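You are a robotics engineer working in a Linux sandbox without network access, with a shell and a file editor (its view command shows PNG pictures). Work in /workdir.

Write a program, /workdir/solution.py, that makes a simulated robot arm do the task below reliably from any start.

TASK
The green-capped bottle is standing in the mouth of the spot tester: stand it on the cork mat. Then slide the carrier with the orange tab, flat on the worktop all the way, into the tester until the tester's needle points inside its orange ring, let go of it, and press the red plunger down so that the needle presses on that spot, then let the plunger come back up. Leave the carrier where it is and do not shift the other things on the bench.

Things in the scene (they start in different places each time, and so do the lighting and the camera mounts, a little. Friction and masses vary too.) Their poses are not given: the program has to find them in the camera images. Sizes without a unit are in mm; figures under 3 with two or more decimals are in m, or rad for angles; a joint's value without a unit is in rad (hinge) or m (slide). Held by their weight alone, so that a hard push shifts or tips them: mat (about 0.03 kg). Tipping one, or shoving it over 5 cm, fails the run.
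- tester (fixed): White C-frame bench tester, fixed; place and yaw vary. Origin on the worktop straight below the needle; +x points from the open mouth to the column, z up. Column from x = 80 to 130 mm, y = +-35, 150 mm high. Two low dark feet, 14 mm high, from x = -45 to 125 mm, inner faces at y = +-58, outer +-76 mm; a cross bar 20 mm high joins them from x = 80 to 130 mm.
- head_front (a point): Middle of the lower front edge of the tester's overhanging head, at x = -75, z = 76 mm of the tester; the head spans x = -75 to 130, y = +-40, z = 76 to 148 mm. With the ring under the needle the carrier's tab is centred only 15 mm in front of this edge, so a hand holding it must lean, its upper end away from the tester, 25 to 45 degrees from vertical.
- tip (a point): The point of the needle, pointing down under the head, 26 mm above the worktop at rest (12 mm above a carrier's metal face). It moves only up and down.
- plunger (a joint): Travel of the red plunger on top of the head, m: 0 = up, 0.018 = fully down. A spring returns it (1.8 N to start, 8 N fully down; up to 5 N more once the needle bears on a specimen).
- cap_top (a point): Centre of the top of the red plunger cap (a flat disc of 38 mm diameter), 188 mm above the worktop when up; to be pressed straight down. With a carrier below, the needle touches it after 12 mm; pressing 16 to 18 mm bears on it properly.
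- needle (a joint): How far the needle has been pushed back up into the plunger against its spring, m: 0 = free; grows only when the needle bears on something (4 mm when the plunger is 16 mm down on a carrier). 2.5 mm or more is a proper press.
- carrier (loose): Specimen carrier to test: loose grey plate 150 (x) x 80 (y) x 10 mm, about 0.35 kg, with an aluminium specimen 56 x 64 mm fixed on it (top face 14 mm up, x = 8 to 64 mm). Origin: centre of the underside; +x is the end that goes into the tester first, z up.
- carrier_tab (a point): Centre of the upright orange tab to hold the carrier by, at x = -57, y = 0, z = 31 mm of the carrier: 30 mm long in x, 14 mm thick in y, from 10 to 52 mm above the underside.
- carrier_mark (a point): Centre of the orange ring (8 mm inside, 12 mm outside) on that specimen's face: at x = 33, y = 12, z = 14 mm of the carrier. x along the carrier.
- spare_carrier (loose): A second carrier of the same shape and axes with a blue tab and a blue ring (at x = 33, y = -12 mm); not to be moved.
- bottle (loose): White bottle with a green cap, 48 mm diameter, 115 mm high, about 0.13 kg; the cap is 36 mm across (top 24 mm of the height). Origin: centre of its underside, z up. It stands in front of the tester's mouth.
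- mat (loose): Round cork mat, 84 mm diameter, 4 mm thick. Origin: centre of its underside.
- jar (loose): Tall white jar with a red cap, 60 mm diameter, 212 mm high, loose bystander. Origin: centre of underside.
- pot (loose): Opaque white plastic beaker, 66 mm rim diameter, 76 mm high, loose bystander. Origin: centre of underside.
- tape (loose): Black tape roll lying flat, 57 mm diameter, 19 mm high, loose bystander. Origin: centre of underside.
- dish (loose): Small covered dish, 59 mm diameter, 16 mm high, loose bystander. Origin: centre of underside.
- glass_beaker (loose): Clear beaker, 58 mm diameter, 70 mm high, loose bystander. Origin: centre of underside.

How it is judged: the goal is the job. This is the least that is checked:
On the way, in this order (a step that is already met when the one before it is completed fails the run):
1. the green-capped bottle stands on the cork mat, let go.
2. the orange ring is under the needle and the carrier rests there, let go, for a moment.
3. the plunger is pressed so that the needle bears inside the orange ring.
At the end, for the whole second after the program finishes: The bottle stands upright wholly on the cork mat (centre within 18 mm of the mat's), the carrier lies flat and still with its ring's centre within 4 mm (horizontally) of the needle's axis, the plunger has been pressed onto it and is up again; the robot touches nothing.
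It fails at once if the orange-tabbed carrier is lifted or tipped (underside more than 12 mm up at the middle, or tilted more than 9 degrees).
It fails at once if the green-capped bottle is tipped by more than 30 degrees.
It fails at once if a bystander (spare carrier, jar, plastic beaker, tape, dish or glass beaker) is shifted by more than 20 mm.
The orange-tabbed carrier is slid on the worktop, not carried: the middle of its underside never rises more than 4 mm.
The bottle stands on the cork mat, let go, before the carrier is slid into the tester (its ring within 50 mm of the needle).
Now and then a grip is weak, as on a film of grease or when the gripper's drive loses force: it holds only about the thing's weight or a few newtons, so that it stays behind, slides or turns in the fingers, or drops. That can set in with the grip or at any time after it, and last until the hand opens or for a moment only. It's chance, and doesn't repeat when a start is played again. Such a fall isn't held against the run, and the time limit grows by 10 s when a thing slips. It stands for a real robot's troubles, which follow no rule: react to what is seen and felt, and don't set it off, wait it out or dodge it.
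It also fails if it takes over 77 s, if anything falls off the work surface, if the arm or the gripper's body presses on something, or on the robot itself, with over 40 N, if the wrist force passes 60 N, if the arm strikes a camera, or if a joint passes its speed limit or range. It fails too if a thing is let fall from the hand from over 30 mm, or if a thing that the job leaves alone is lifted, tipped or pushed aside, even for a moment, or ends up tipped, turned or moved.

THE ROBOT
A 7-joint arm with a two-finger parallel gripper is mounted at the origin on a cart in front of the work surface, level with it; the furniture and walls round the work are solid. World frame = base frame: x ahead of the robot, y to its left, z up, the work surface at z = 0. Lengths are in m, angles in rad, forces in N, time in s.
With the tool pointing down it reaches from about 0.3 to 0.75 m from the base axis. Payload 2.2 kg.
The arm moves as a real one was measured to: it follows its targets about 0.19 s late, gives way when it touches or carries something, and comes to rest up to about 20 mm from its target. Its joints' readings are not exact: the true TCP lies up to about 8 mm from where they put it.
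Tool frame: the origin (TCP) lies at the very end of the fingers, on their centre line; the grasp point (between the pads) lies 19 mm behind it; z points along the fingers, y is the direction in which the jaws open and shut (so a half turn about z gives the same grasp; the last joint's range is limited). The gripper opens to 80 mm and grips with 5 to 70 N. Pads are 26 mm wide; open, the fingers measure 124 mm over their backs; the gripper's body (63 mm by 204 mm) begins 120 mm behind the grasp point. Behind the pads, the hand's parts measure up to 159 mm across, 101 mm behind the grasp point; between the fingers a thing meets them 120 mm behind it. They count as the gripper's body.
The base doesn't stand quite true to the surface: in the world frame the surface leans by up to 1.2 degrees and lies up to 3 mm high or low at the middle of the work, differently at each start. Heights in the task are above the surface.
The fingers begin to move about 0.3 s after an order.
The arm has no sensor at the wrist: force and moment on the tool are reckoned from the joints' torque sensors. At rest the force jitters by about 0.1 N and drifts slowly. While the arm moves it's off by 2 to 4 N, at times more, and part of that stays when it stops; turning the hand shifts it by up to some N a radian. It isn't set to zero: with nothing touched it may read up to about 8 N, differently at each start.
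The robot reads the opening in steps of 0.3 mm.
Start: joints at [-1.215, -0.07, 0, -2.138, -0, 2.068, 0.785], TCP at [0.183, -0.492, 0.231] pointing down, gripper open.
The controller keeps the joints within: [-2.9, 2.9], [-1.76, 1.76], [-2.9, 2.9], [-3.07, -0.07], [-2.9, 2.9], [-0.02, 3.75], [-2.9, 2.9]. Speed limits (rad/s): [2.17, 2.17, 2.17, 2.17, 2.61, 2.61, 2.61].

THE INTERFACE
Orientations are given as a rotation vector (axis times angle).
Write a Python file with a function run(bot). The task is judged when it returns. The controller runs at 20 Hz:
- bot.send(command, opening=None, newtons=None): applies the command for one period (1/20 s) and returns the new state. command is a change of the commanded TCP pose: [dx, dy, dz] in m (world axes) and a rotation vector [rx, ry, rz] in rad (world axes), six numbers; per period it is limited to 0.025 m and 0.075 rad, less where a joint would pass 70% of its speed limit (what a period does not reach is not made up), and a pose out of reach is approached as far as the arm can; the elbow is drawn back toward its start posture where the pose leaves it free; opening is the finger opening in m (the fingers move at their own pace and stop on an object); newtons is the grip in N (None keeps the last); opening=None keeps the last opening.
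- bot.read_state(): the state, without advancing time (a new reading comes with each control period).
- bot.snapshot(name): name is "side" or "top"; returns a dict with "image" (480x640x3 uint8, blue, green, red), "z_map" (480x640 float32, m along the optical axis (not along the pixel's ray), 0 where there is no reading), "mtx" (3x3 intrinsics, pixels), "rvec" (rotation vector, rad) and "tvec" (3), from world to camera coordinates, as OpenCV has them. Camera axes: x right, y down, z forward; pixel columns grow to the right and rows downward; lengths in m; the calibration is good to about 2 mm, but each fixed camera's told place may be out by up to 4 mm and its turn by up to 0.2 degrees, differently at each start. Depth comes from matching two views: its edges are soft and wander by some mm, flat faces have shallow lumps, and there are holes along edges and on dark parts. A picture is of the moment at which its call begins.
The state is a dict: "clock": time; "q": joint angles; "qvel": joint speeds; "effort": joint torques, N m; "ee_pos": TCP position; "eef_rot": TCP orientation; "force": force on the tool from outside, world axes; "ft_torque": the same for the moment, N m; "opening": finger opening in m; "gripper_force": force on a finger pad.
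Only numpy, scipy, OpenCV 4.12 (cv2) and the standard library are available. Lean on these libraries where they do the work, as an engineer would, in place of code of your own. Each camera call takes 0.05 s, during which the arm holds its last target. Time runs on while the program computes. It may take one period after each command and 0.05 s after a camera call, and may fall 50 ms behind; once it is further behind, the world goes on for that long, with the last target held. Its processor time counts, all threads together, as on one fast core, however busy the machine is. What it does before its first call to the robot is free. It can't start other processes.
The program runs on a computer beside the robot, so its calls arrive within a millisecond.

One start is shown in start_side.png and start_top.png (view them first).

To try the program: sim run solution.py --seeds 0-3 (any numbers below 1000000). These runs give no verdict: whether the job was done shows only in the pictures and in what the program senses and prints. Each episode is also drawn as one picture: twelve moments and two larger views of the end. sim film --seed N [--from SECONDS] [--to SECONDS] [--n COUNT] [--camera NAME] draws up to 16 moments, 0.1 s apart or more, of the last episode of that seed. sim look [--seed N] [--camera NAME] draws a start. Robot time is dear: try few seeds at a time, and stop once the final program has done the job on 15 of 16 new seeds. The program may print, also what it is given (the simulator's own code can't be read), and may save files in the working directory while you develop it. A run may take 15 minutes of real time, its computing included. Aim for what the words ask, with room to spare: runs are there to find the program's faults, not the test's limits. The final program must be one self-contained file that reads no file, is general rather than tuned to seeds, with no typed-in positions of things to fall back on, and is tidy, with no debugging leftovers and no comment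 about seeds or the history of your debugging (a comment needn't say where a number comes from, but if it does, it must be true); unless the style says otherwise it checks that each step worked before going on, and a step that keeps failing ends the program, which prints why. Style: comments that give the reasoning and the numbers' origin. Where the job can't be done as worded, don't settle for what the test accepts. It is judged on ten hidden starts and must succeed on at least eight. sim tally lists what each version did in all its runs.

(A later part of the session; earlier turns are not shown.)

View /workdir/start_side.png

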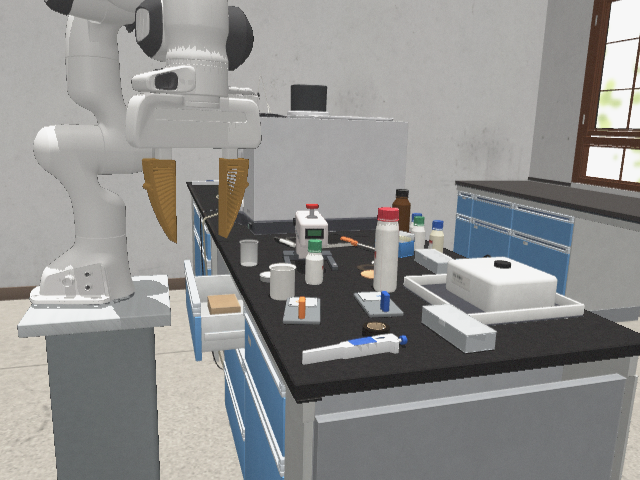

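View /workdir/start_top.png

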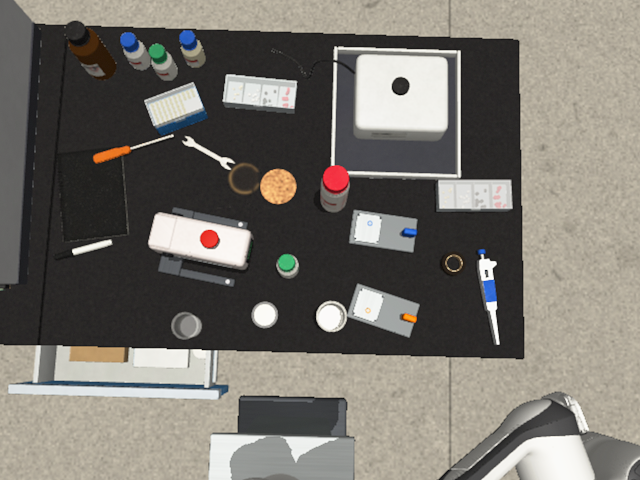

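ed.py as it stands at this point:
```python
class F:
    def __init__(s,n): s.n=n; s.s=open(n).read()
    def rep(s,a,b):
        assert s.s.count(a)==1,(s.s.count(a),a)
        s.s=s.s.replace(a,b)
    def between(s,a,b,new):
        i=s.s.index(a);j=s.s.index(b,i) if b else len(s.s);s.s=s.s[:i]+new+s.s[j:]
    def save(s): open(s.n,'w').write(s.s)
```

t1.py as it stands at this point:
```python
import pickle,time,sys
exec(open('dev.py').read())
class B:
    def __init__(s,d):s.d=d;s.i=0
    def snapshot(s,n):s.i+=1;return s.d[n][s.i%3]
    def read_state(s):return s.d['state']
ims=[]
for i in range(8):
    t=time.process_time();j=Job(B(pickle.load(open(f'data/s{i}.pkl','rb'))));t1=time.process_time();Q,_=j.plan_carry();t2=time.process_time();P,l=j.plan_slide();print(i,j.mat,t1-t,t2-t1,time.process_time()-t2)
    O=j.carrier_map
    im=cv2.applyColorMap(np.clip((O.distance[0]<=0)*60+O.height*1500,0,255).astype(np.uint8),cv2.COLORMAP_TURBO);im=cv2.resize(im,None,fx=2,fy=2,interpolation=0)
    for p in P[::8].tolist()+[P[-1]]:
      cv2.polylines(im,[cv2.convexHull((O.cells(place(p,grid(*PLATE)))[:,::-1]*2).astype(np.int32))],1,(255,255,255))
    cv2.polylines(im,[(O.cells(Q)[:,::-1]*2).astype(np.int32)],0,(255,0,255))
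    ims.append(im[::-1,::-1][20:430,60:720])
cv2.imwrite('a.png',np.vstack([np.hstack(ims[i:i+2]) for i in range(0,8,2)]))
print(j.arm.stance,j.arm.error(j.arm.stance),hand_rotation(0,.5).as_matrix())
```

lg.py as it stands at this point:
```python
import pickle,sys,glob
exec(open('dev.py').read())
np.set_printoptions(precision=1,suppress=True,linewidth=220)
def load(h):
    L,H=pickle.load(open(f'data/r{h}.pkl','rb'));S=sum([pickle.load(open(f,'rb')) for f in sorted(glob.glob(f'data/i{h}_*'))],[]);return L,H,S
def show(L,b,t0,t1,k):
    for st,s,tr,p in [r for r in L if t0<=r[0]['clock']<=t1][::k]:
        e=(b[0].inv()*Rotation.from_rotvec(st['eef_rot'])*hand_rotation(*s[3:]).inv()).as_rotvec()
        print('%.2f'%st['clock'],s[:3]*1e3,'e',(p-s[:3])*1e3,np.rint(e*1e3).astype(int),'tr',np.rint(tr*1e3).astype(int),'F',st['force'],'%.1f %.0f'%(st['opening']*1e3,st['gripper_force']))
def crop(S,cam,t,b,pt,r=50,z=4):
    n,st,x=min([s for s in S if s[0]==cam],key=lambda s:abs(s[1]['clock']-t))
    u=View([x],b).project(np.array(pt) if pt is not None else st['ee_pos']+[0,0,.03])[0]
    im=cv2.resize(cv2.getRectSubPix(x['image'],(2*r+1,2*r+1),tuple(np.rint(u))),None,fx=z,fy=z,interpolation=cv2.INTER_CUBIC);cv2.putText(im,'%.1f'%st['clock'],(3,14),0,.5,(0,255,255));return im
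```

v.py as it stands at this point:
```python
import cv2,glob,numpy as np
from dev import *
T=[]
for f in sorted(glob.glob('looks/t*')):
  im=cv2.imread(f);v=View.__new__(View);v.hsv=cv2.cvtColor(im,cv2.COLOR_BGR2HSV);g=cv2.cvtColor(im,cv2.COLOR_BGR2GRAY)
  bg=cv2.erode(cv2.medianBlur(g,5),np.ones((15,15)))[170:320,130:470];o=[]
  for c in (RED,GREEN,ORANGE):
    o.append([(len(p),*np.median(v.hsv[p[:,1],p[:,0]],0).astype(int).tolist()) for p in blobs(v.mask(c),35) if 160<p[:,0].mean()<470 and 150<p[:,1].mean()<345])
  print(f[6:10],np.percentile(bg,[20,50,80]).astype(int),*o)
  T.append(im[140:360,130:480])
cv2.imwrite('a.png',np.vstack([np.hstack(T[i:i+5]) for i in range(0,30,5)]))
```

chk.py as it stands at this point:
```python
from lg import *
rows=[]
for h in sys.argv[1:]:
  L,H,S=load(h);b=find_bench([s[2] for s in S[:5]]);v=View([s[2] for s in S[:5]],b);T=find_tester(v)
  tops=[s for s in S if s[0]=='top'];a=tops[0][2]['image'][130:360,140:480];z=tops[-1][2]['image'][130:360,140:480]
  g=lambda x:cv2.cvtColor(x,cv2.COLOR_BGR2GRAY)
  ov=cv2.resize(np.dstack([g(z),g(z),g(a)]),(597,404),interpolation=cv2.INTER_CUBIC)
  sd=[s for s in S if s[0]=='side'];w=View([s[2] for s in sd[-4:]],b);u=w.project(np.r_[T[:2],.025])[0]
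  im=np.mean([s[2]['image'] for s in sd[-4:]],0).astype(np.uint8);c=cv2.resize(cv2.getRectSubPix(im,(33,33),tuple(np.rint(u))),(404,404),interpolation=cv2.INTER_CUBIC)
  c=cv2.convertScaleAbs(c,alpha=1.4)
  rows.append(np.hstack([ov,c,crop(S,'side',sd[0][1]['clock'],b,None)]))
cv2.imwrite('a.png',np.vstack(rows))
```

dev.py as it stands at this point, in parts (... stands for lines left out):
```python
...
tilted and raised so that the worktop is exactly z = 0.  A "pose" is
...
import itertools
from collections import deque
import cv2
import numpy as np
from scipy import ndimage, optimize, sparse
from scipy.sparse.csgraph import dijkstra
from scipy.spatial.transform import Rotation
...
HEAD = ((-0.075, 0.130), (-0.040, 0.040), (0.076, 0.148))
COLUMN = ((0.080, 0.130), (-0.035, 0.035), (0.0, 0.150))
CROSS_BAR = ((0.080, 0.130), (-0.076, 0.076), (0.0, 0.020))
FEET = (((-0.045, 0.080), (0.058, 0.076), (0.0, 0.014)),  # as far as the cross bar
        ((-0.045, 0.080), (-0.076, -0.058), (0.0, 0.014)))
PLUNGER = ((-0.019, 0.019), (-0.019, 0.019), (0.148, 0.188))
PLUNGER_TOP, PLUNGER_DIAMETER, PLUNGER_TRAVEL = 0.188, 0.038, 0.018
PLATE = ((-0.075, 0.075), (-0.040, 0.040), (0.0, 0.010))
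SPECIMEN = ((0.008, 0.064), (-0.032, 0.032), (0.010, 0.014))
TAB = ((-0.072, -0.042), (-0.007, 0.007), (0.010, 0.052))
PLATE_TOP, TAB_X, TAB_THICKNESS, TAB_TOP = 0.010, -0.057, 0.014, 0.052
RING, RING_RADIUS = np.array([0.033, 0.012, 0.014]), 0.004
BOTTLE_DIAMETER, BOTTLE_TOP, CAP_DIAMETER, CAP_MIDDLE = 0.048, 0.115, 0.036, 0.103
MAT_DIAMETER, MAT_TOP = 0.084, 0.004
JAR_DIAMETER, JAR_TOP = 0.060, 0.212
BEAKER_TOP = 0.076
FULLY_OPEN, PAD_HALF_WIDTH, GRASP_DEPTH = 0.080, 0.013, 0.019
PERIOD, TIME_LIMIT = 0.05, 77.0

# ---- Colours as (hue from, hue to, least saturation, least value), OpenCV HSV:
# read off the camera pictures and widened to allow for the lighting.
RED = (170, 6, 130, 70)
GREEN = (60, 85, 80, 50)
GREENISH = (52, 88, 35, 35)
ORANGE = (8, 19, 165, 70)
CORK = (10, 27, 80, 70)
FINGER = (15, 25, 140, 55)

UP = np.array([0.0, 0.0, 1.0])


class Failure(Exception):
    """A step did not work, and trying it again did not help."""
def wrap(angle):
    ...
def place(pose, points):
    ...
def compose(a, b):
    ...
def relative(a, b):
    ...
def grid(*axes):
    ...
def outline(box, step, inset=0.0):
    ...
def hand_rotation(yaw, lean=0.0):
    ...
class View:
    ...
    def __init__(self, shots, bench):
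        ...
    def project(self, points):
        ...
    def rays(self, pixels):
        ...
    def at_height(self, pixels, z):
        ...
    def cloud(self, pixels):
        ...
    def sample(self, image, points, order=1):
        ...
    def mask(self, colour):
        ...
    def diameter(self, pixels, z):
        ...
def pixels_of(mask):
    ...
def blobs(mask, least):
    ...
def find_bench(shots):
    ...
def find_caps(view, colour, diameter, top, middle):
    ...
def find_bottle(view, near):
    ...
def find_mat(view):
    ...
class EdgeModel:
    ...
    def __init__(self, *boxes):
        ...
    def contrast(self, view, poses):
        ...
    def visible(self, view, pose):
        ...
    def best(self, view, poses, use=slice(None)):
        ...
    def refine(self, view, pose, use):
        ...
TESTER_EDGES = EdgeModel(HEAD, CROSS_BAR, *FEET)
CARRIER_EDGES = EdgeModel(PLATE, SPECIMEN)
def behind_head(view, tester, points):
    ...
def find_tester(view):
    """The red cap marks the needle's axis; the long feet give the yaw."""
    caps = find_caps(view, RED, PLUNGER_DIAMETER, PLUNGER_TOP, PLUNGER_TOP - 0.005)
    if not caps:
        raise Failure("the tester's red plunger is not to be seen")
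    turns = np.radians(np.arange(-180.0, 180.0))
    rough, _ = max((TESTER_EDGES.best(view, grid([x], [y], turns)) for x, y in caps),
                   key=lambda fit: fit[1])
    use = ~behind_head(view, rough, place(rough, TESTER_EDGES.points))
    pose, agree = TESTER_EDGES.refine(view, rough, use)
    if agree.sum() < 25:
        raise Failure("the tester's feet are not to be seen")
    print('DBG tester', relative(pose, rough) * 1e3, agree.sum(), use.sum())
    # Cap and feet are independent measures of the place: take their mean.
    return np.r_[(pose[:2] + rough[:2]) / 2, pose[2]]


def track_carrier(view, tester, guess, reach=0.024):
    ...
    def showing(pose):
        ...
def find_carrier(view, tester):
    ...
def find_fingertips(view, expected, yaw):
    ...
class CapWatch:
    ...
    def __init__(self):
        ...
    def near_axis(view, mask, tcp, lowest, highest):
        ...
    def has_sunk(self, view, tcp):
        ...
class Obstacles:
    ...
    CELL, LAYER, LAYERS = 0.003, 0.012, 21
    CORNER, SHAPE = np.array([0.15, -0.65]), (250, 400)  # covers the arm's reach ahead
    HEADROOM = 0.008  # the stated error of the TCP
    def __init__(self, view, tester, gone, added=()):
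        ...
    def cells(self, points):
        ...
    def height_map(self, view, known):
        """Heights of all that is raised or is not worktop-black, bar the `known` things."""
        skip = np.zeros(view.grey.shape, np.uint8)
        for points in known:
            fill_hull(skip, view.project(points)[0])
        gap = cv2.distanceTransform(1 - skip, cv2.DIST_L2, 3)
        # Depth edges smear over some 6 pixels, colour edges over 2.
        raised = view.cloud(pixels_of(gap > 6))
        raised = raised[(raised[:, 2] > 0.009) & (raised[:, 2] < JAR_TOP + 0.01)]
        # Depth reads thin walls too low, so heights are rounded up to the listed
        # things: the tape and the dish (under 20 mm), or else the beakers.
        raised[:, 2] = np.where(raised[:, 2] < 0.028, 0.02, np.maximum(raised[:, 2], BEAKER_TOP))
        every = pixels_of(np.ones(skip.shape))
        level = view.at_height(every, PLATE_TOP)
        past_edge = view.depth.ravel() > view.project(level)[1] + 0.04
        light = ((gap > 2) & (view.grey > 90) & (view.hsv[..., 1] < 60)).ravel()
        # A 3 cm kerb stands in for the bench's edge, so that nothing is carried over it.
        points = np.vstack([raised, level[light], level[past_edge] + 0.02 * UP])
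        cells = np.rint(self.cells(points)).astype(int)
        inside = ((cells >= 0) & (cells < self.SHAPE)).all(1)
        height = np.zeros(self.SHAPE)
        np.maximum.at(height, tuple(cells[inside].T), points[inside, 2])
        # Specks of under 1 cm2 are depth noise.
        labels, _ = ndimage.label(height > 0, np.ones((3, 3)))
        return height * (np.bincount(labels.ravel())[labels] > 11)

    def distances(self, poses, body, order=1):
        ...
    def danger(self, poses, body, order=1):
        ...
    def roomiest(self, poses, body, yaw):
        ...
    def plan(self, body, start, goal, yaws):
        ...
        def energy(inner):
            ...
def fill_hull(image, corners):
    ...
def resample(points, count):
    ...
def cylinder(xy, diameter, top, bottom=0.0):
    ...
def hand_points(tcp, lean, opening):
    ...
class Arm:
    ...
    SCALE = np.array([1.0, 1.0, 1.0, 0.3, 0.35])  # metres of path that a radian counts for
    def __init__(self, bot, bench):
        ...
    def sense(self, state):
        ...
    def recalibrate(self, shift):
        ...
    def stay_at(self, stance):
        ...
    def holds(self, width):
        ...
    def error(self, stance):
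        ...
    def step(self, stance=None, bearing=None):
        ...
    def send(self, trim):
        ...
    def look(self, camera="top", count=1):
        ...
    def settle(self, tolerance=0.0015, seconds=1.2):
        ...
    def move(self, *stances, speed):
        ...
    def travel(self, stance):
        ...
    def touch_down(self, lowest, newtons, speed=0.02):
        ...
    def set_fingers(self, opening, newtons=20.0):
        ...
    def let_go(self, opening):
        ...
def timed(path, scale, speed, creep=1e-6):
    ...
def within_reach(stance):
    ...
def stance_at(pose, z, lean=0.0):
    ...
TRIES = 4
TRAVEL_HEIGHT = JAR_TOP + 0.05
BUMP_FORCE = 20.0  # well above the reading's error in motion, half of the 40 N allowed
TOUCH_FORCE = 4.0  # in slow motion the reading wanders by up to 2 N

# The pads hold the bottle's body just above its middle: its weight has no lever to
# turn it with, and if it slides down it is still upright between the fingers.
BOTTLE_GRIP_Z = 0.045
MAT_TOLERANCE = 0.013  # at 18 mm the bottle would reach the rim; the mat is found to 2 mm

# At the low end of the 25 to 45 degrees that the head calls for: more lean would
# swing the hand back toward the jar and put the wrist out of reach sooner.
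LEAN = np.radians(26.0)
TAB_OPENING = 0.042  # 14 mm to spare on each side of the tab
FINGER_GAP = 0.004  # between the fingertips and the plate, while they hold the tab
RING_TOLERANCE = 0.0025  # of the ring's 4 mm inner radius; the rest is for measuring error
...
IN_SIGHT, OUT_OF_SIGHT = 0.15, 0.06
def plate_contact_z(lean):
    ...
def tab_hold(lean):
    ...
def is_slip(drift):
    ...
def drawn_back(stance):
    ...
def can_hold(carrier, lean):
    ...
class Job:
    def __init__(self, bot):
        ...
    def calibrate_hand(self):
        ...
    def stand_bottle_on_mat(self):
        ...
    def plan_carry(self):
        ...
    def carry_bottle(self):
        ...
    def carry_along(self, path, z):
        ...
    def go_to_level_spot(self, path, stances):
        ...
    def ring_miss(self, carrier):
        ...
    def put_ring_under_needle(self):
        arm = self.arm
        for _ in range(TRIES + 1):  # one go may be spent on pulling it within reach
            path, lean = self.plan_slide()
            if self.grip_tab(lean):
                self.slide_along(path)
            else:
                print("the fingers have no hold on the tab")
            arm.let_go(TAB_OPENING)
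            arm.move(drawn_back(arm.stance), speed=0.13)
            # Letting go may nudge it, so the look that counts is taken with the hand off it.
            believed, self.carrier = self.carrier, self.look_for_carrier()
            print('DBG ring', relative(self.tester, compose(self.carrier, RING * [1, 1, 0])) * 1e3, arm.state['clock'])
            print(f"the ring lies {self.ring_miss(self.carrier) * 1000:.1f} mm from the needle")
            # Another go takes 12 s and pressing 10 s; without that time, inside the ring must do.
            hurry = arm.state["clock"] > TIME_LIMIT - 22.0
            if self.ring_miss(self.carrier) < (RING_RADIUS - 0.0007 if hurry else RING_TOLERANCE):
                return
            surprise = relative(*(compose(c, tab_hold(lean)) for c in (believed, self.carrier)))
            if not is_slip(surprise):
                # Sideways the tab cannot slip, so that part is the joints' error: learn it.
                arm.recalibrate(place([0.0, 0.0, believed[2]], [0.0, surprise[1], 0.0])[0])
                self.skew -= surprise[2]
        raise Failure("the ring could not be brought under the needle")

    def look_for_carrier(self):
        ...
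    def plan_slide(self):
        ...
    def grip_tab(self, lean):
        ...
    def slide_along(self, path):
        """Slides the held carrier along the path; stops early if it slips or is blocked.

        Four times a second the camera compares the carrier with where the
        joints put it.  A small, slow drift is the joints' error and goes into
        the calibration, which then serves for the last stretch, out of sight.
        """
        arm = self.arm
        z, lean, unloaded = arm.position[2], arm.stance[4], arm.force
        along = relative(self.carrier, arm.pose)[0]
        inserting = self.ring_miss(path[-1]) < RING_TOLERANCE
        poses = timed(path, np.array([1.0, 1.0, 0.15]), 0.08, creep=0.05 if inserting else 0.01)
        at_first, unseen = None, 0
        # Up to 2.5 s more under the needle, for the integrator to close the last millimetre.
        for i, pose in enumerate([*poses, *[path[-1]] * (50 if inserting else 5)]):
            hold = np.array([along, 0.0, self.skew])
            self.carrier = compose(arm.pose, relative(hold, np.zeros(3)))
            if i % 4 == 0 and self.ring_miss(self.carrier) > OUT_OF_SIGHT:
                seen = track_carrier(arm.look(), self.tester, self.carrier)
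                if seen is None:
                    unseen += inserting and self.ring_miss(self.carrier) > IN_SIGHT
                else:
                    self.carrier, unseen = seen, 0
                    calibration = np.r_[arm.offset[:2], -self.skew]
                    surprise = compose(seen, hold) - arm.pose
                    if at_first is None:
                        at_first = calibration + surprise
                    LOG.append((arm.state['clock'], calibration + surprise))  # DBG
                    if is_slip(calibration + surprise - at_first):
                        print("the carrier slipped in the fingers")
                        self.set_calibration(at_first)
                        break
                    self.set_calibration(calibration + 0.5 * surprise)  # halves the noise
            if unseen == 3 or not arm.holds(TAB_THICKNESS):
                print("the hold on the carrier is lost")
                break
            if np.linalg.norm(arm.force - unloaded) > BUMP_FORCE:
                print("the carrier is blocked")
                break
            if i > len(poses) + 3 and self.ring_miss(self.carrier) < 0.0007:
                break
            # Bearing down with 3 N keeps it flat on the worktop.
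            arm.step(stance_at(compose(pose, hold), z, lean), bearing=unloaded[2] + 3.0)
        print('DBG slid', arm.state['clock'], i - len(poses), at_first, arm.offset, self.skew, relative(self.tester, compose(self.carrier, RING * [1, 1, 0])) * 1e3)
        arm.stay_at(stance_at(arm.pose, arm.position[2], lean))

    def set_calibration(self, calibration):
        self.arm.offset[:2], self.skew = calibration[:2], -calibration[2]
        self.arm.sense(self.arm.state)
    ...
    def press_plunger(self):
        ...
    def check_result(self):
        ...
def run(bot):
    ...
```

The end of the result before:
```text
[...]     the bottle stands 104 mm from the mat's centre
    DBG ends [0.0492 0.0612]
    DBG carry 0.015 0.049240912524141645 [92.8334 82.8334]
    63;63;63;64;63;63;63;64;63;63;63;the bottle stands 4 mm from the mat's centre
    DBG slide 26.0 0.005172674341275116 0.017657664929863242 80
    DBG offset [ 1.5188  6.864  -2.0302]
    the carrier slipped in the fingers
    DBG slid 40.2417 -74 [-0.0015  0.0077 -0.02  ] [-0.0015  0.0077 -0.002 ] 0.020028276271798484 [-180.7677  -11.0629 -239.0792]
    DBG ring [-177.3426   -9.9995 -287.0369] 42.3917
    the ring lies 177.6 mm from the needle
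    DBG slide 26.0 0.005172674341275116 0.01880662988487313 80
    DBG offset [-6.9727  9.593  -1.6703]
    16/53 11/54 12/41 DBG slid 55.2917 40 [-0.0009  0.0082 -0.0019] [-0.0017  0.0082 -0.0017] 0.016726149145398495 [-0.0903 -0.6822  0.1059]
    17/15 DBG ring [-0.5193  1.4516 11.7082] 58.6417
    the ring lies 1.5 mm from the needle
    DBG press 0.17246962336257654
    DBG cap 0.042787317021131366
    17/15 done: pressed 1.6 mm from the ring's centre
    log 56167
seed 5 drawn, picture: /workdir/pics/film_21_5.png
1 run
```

```bash
cd /workdir; python3 - <<'E'
from ed import F
f=F('dev.py')
f.rep('''            if self.grip_tab(lean):
                self.slide_along(path)
            else:
                print("the fingers have no hold on the tab")
''','''            gripped = self.grip_tab(lean)
            if not gripped:
                print("the fingers have no hold on the tab")
            arrived = gripped and self.slide_along(path)
''')
f.rep("if not is_slip(surprise):","if arrived and not is_slip(surprise):")
f.rep("along the path; stops early if it slips or is blocked.","along the path; False if it slips or is blocked on the way.")
f.rep("at_first, unseen = None, 0","at_first, unseen, trouble = None, 0, None")
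f.rep('''                        print("the carrier slipped in the fingers")
''','''                        trouble = "slipped in the fingers"
''')
f.rep('print("the hold on the carrier is lost")','trouble = "is no longer held"')
f.rep('print("the carrier is blocked")','trouble = "is blocked"')
f.rep('''        arm.stay_at(stance_at(arm.pose, arm.position[2], lean))
''','''        arm.stay_at(stance_at(arm.pose, arm.position[2], lean))
        if trouble:
            print(f"the carrier {trouble}")
        return trouble is None
''')
f.between("        every = pixels_of","        # A 3 cm kerb",'''        level = view.at_height(pixels_of(np.ones(skip.shape)), PLATE_TOP)
        below = view.depth.ravel() - view.project(level)[1]
        past_edge = below > 0.04
        # Glare lightens the worktop too, but it is wider than a carrier (45 pixels)
        # or faint, and depth puts it well below a carrier's top.
        stands_out = cv2.morphologyEx(view.grey, cv2.MORPH_TOPHAT, np.ones((45, 45))) > 45
        light = ((gap > 2) & stands_out & (view.hsv[..., 1] < 60)).ravel() & (below < 0.007)
''')
f.rep('''        raise Failure("the tester's feet are not to be seen")
''','''        return rough  # glare has washed out the dark feet; the cap alone is good to about 1 mm
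''')
f.rep("ORANGE = (8, 19, 165, 70)","ORANGE = (8, 20, 160, 70)")
f.rep("FINGER = (15, 25, 140, 55)","FINGER = (14, 25, 125, 55)")
f.rep("MAT_TOLERANCE = 0.013","MAT_TOLERANCE = 0.014")
f.save()
E
rm -f data/i5*; OMP_NUM_THREADS=1 python3 t1.py | grep -E "slide|Error"; cp a.png b.png; cat dev.py wrap.py > try.py; sim run try.py --seeds 106,108,115,119
```

View /workdir/b.png

```text
DBG slide 26.0 0.0049361621537605295 0.018590805454452613 80
DBG slide 26.0 0.004717399650211528 0.018182638401893936 80
DBG slide 26.0 0.004238840855640616 0.010124745834850958 81
DBG slide 26.0 0.005317038447635857 0.011178941081027273 80
DBG slide 26.0 0.003813015870828447 0.02490692885372284 80
DBG slide 26.0 0.0051726743047989035 0.01764753319143782 80
DBG slide 20.42857142857143 0.004608519811142148 0.019972688417310425 80
DBG slide 26.0 0.00449020929251454 0.029133557336738183 80
seed 106: ran (46.46 s, 1.46 s of it while the program computed)
  peaks (forces smoothed over 0.04 s; joint_speed as a share of its limit): {'wrist_N': 23.47, 'joint_speed': 0.44}
  printed:
    DBG tester [ 0.2586 -1.1374  0.4112] 119 135
    DBG offset [0.325 3.264 0.   ]
    DBG ends [0.0442 0.0415]
    DBG carry 0.015 0.03893116938739843 [ 82.6954 102.6954]
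    57;57;57;58;58;58;58;57;57;57;57;58;57;55;55;56;the bottle stands 10 mm from the mat's centre
    DBG slide 26.0 0.005129285338767552 0.008338147725110162 80
    DBG offset [ 0.325  3.264 -2.989]
    11/53 11/34 DBG slid 33.3083 29 [-0.0027  0.0045 -0.0168] [-0.0049  0.0036 -0.003 ] 0.016520234691651092 [ 0.4434 -0.5251 15.0276]
    17/15 DBG ring [-0.0741 -0.5994 10.5128] 36.6583
    the ring lies 0.6 mm from the needle
    DBG press 0.1709808597773227
    DBG cap 0.036675194933817434
    17/15 done: pressed 0.6 mm from the ring's centre
    log 56711
seed 108: ran (44.84 s, 1.24 s of it while the program computed)
  peaks (forces smoothed over 0.04 s; joint_speed as a share of its limit): {'wrist_N': 23.07, 'joint_speed': 0.44}
  printed:
    DBG tester [ 0.3957 -1.1071  7.3519] 101 137
    DBG offset [2.3925 3.554  0.    ]
    DBG ends [0.0482 0.0485]
    DBG carry 0.015 0.04231521418796835 [83.0722 83.0722]
    62;63;63;62;62;63;63;62;63;63;63;62;62;63;the bottle stands 5 mm from the mat's centre
    DBG slide 26.0 0.004876458964178572 0.022930175319013743 80
    DBG offset [2.3925 3.554  0.7169]
    13/52 13/37 11/19 DBG slid 32.1 4 [ 0.0007  0.0031 -0.0021] [-0.0029  0.0017  0.0007] 0.01412372175626564 [-0.0776  0.094  -1.8974]
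    15/15 DBG ring [-0.9836  1.7407 17.8555] 35.45
    the ring lies 2.0 mm from the needle
    DBG press 0.17321028605702196
    DBG cap 0.043903645563693416
    15/15 done: pressed 2.0 mm from the ring's centre
    log 55188
seed 115: ran (48.53 s, 1.78 s of it while the program computed)
  peaks (forces smoothed over 0.04 s; joint_speed as a share of its limit): {'wrist_N': 23.52, 'joint_speed': 0.38}
  printed:
    DBG tester [ 0.2971 -1.6194 16.9284] 77 135
    DBG offset [-0.4302  5.5739  0.    ]
    DBG ends [0.0422 0.0501]
    DBG carry 0.015 0.001144680992086169 [123.1827 133.1827]
    DBG carry 0.033 0.030069734162523044 [123.1827 133.1827]
    57;56;57;57;57;57;56;57;57;57;58;57;57;58;58;59;59;59;57;58;58;58;57;58;58;the bottle stands 10 mm from the mat's centre
    DBG slide 26.0 0.00399569444782767 0.009744331460528404 80
    DBG offset [-0.4302  5.5739  1.5408]
    18/42 12/38 9/32 DBG slid 35.6333 4 [-0.0023  0.0059 -0.017 ] [-0.0039  0.0048  0.0015] 0.03586648631810463 [ 0.0756 -0.261  35.5926]
    18/13 DBG ring [-0.4763  2.0106 55.8888] 38.9833
    the ring lies 2.1 mm from the needle
    DBG press 0.1728085717606949
    DBG cap 0.03974842263891032
    18/13 done: pressed 2.0 mm from the ring's centre
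    log 56628
seed 119: ran (57.59 s, 1.69 s of it while the program computed)
  peaks (forces smoothed over 0.04 s; joint_speed as a share of its limit): {'wrist_N': 17.73, 'joint_speed': 0.45}
  printed:
    DBG tester [ 0.2313 -1.273  10.3773] 81 139
    DBG offset [3.3263 9.8309 0.    ]
    DBG ends [0.0552 0.0586]
    DBG carry 0.015 0.007854881877136248 [100.6239 100.6239]
    DBG carry 0.033 0.019840099338917887 [100.6239 100.6239]
    60;60;60;59;59;61;60;60;60;60;60;60;61;61;61;61;61;61;62;61;62;61;the bottle stands 11 mm from the mat's centre
    DBG slide 16.714285714285715 0.0046647393874551715 0.01824045538260083 80
    DBG offset [ 3.3263  9.8309 -0.4697]
    DBG slid 29.1 4 [-0.0004  0.0087 -0.0251] [-0.0006  0.008  -0.0005] 0.017979432590870537 [-292.5682  -46.6671  373.5418]
    DBG ring [-292.4657  -46.5104  370.0901] 31.0
    the ring lies 296.1 mm from the needle
    DBG slide 26.0 0.0046647393874551715 0.02767741623634641 80
    DBG offset [-1.0048  7.9509  1.5849]
    11/50 9/40 6/36 DBG slid 45.6167 4 [-0.0002  0.0082 -0.0053] [-0.0014  0.006   0.0016] 0.02029769103772361 [ 0.4075 -0.2825  0.9089]
    17/15 DBG ring [ 1.0031  1.1994 14.196 ] 48.9667
    the ring lies 1.6 mm from the needle
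    DBG press 0.17241566087877042
    DBG cap 0.04105239999674126
    17/15 done: pressed 1.6 mm from the ring's centre
    log 56664
seed 106 drawn, picture: /workdir/pics/film_25_106.png
seed 108 drawn, picture: /workdir/pics/film_25_108.png
seed 115 drawn, picture: /workdir/pics/film_25_115.png
seed 119 drawn, picture: /workdir/pics/film_25_119.png
4 run
```

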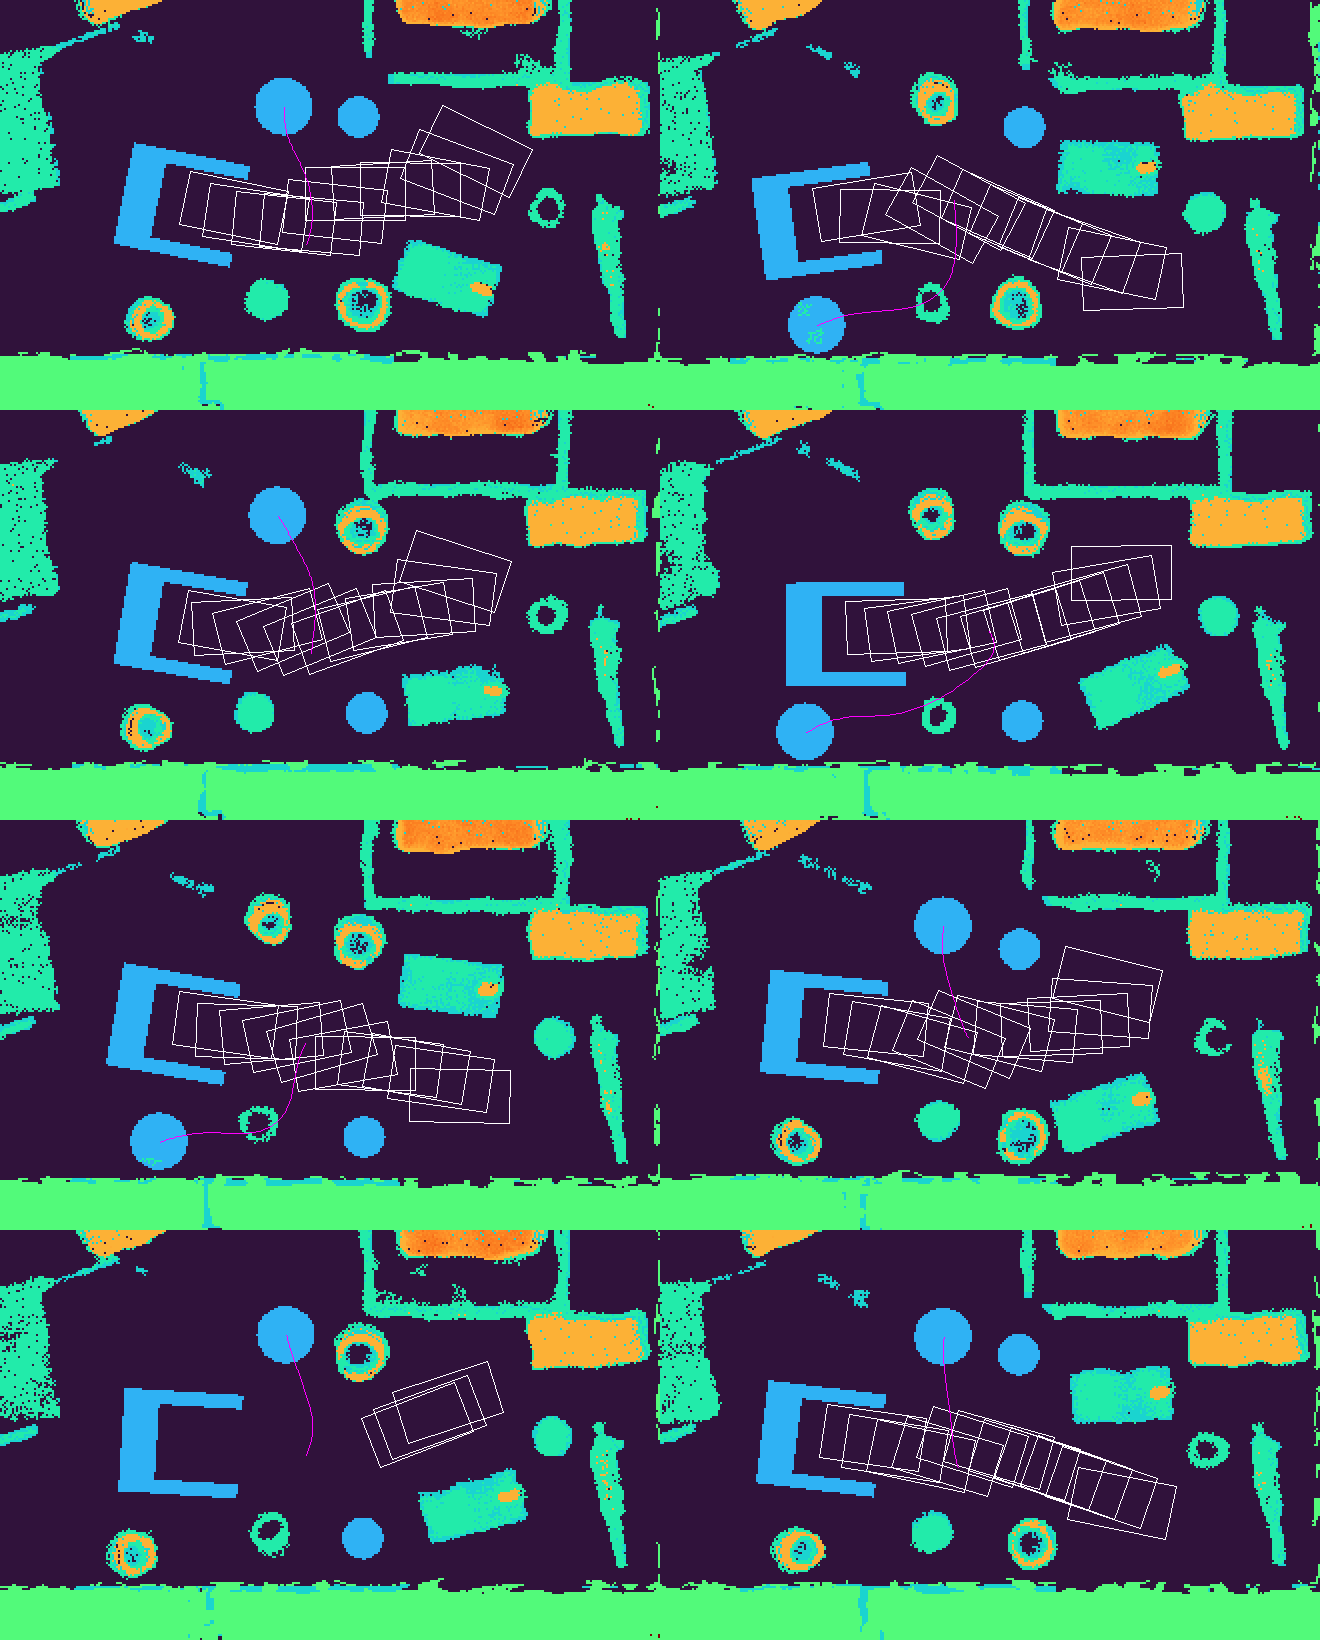

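```bash
cd /workdir; cat > v.py <<'E'
from lg import *
for h in (56711,55188,56628,56664):
  L,H,S=load(h);print(h);print(np.array([m for t,m in H])[-20:].T*1e3)
b=find_bench([s[2] for s in S[:5]]);show(L,b,51,55.2,3)
E
python3 v.py; python3 chk.py 56711 55188 56628 56664 >/dev/null
```

View /workdir/a.png

```text
56711
[[ -2.4  -2.6  -2.9  -3.1  -3.3  -3.6  -3.9  -4.1  -4.4  -4.3  -4.5  -4.6  -4.7  -4.8  -4.8  -4.9  -4.9  -5.   -5.   -4.9]
 [  4.3   4.3   4.7   4.6   4.8   4.7   4.8   4.8   4.7   4.5   4.6   4.4   4.1   4.2   3.9   3.8   3.8   3.9   3.7   3.5]
 [-14.7 -20.1 -26.7 -20.9 -17.2 -15.  -13.3 -12.7 -12.6 -11.6 -15.9 -17.1 -14.6 -15.9 -15.4 -16.2 -16.3 -17.1 -17.6 -16. ]]
55188
[[  0.6   0.6   0.4   0.3   0.   -0.1  -0.4  -0.8  -1.2  -1.3  -1.5  -1.8  -2.2  -2.4  -2.3  -2.3  -2.7  -2.3  -2.9  -3.1]
 [  2.6   2.5   2.3   2.2   2.3   2.4   2.6   2.7   2.4   2.5   2.4   2.4   2.3   2.3   2.2   2.1   1.9   1.7   1.7   1.6]
 [ -6.9  -9.7 -10.2  -9.6  -9.4 -12.2 -15.3 -12.9 -14.5  -8.8  -8.4  -9.8 -10.8 -11.5  -8.3  -5.  -10.2  -7.4 -12.8 -17.8]]
56628
[[ -2.6  -2.6  -2.6  -3.   -2.9  -3.1  -2.7  -2.9  -2.7  -2.4  -2.5  -2.5  -2.7  -3.2  -2.9  -3.1  -3.5  -3.6  -3.4  -4.4]
 [  5.7   5.7   5.3   5.2   5.5   5.3   5.2   5.    4.7   4.6   4.4   4.2   4.2   4.2   4.    4.2   4.3   4.3   4.2   5.3]
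 [-18.9 -18.  -18.  -17.3 -17.6 -18.7 -10.8 -16.3 -15.3 -14.2 -14.8 -16.2 -19.8 -26.3 -23.5 -28.2 -34.  -32.  -24.6 -44. ]]
56664
[[ -0.8  -0.2  -0.1  -0.2  -0.1   0.1   0.    0.    0.2  -0.1   0.1   0.1   0.   -0.   -0.6  -0.7  -0.8  -0.6  -0.8  -2.1]
 [  8.1   8.2   8.2   8.1   7.4   7.2   7.1   7.1   6.8   6.7   6.6   6.4   6.3   6.1   6.3   6.2   6.1   6.    5.3   6.2]
 [-18.4  -5.3  -6.1  -5.2  -8.4  -8.5  -8.3  -8.1  -7.2  -9.2  -7.7  -9.  -11.9 -13.4 -20.4 -20.2 -18.8 -15.4 -10.3 -27. ]]
51.02 [560.  170.4 198. ] e [ 1.4 -1.7 -2.4] [ 1 10 -1] tr [  5   1   1  -1 -25  -9] F [-1.9 -1.1 -1.9] 0.6 0
51.17 [560.  170.4 195. ] e [ 3.4 -1.8  0.6] [ 1  3 -2] tr [  3   3   4  -2 -31  -7] F [-2.6 -0.4 -0.4] 0.6 0
51.32 [560.  170.4 192. ] e [2.6 2.6 4.6] [-1  0  2] tr [  1   2   5  -2 -33  -7] F [-1.2 -0.3 -1.4] 0.6 0
51.47 [560.  170.4 189. ] e [0.5 3.5 6.3] [-3 -2  1] tr [  0   0   3   0 -31  -9] F [-0.6  0.5 -1.7] 0.6 0
51.62 [560.  170.4 186. ] e [-0.5 -0.5  5.1] [-5 -3 -5] tr [  0  -1   2   3 -29  -8] F [-1.9  1.4  0.4] 0.6 1
51.77 [560.  170.4 183. ] e [-0.1 -2.5  5.9] [-5 -5 -6] tr [  0   1   1   8 -25  -3] F [-1.2 -0.3  1.8] 0.6 1
51.92 [559.8 168.1 180. ] e [0. 0. 8.] [-6 -6 -6] tr [  1   2  -1  13 -21   2] F [-1.4  1.   2.7] 0.6 1
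52.07 [559.8 168.1 177. ] e [0.  0.  9.1] [-6 -8 -5] tr [  1   3  -3  18 -15   7] F [-1.7  0.8  3.6] 0.6 2
52.22 [559.7 168.  174. ] e [0.  0.  9.1] [-5 -7 -2] tr [ 1  3 -6 23 -9 11] F [-0.8  1.1  4.6] 0.6 2
52.37 [559.7 168.  171. ] e [0.  0.  8.3] [ 0 -3  1] tr [ 1  3 -8 26 -4 12] F [-2.6  0.8  8.9] 0.6 4
52.52 [559.8 168.  168. ] e [0.  0.  9.3] [ 2 -1  1] tr [  1   3 -11  25  -2  11] F [-3.2  0.9 10.3] 0.6 4
52.67 [559.8 168.  165. ] e [ 0.   0.  10.8] [ 2 -1  1] tr [  1   3 -14  23   0  10] F [-2.6  1.1 11.4] 0.6 5
52.82 [559.8 168.1 162. ] e [ 0.   0.  10.6] [ 1 -2  1] tr [  1   3 -17  21   1   9] F [-5.6  0.9 18.7] 0.6 8
52.97 [559.8 168.1 172.4] e [ 0.1  0.  -0. ] [ 0 -3  2] tr [  1   3 -17  20   3   7] F [-5.9  0.4 14. ] 0.6 6
53.12 [559.8 168.1 172.4] e [0.2 0.  0.5] [-1 -3  2] tr [  1   3 -18  20   6   6] F [-5.1  1.  13.7] 0.6 6
53.27 [559.8 168.1 172.7] e [0.2 0.  0.1] [ 0 -3  1] tr [ 1  4  0  9 -6 -3] F [-5.2  0.9 14.6] 0.6 7
53.42 [559.8 168.3 175.2] e [ 0.2 -0.  -1. ] [-1 -5  1] tr [ 0  3 -1  9 -2 -3] F [-4.5 -0.8  8.8] 0.6 4
53.57 [559.9 168.7 180.2] e [ 0.  -0.5 -0.2] [-2 -7  1] tr [ 0  3 -4 11  3 -4] F [-2.3 -0.7  4.4] 0.6 3
53.72 [559.9 169.3 187.4] e [-0.1 -1.2 -7.4] [-3 -7  1] tr [ 0  4 -6 13  8 -6] F [-1.5 -0.6  4.1] 0.6 3
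53.87 [559.9 169.9 194. ] e [ -0.1  -1.8 -12.5] [-4 -3  1] tr [ 0  4 -6 17 13 -7] F [-1.2 -0.7  2.7] 0.6 2
54.02 [560.  170.3 198.3] e [ -0.1  -2.1 -11.7] [-4  4 -2] tr [ 0  6 -3 21 14 -7] F [-2.3 -1.1  0.7] 0.6 1
54.17 [560.  170.4 200. ] e [ 0.3 -2.  -8.6] [-2  7 -5] tr [ 0  7  0 25  9 -4] F [-0.4  0.7 -1. ] 0.6 0
54.32 [560.  170.4 206. ] e [  1.8  -0.1 -12.1] [ 0  3 -3] tr [-1  8  3 26  4  1] F [-1.3  0.7 -1. ] 0.6 0
54.47 [559.5 167.1 225.8] e [  2.1   5.  -29. ] [-6  1  4] tr [-2  6  5 25  1  3] F [-2.2  0.7 -1.9] 0.6 0
54.62 [556.9 150.  246.4] e [  3.5  20.8 -36.6] [-31  -6  21] tr [-2  5  5 21 -2  2] F [-0.7  2.4 -2. ] 0.6 0
54.77 [552.2 118.7 261.1] e [  7.1  43.2 -28.5] [-64 -16  44] tr [-1  5  3 17 -3  0] F [-1.5  1.9 -1.1] 0.6 0
54.92 [545.8  76.4 262. ] e [11.4 62.8 -8.6] [-93 -17  66] tr [ 0  4  2 14 -4 -1] F [-2.3  2.4  1.8] 0.6 0
55.07 [539.3  33.3 262. ] e [16.6 65.9  1.4] [-102   -9   70] tr [ 0  4  1 12 -5 -1] F [-1.4  1.6  0.3] 0.6 0
```

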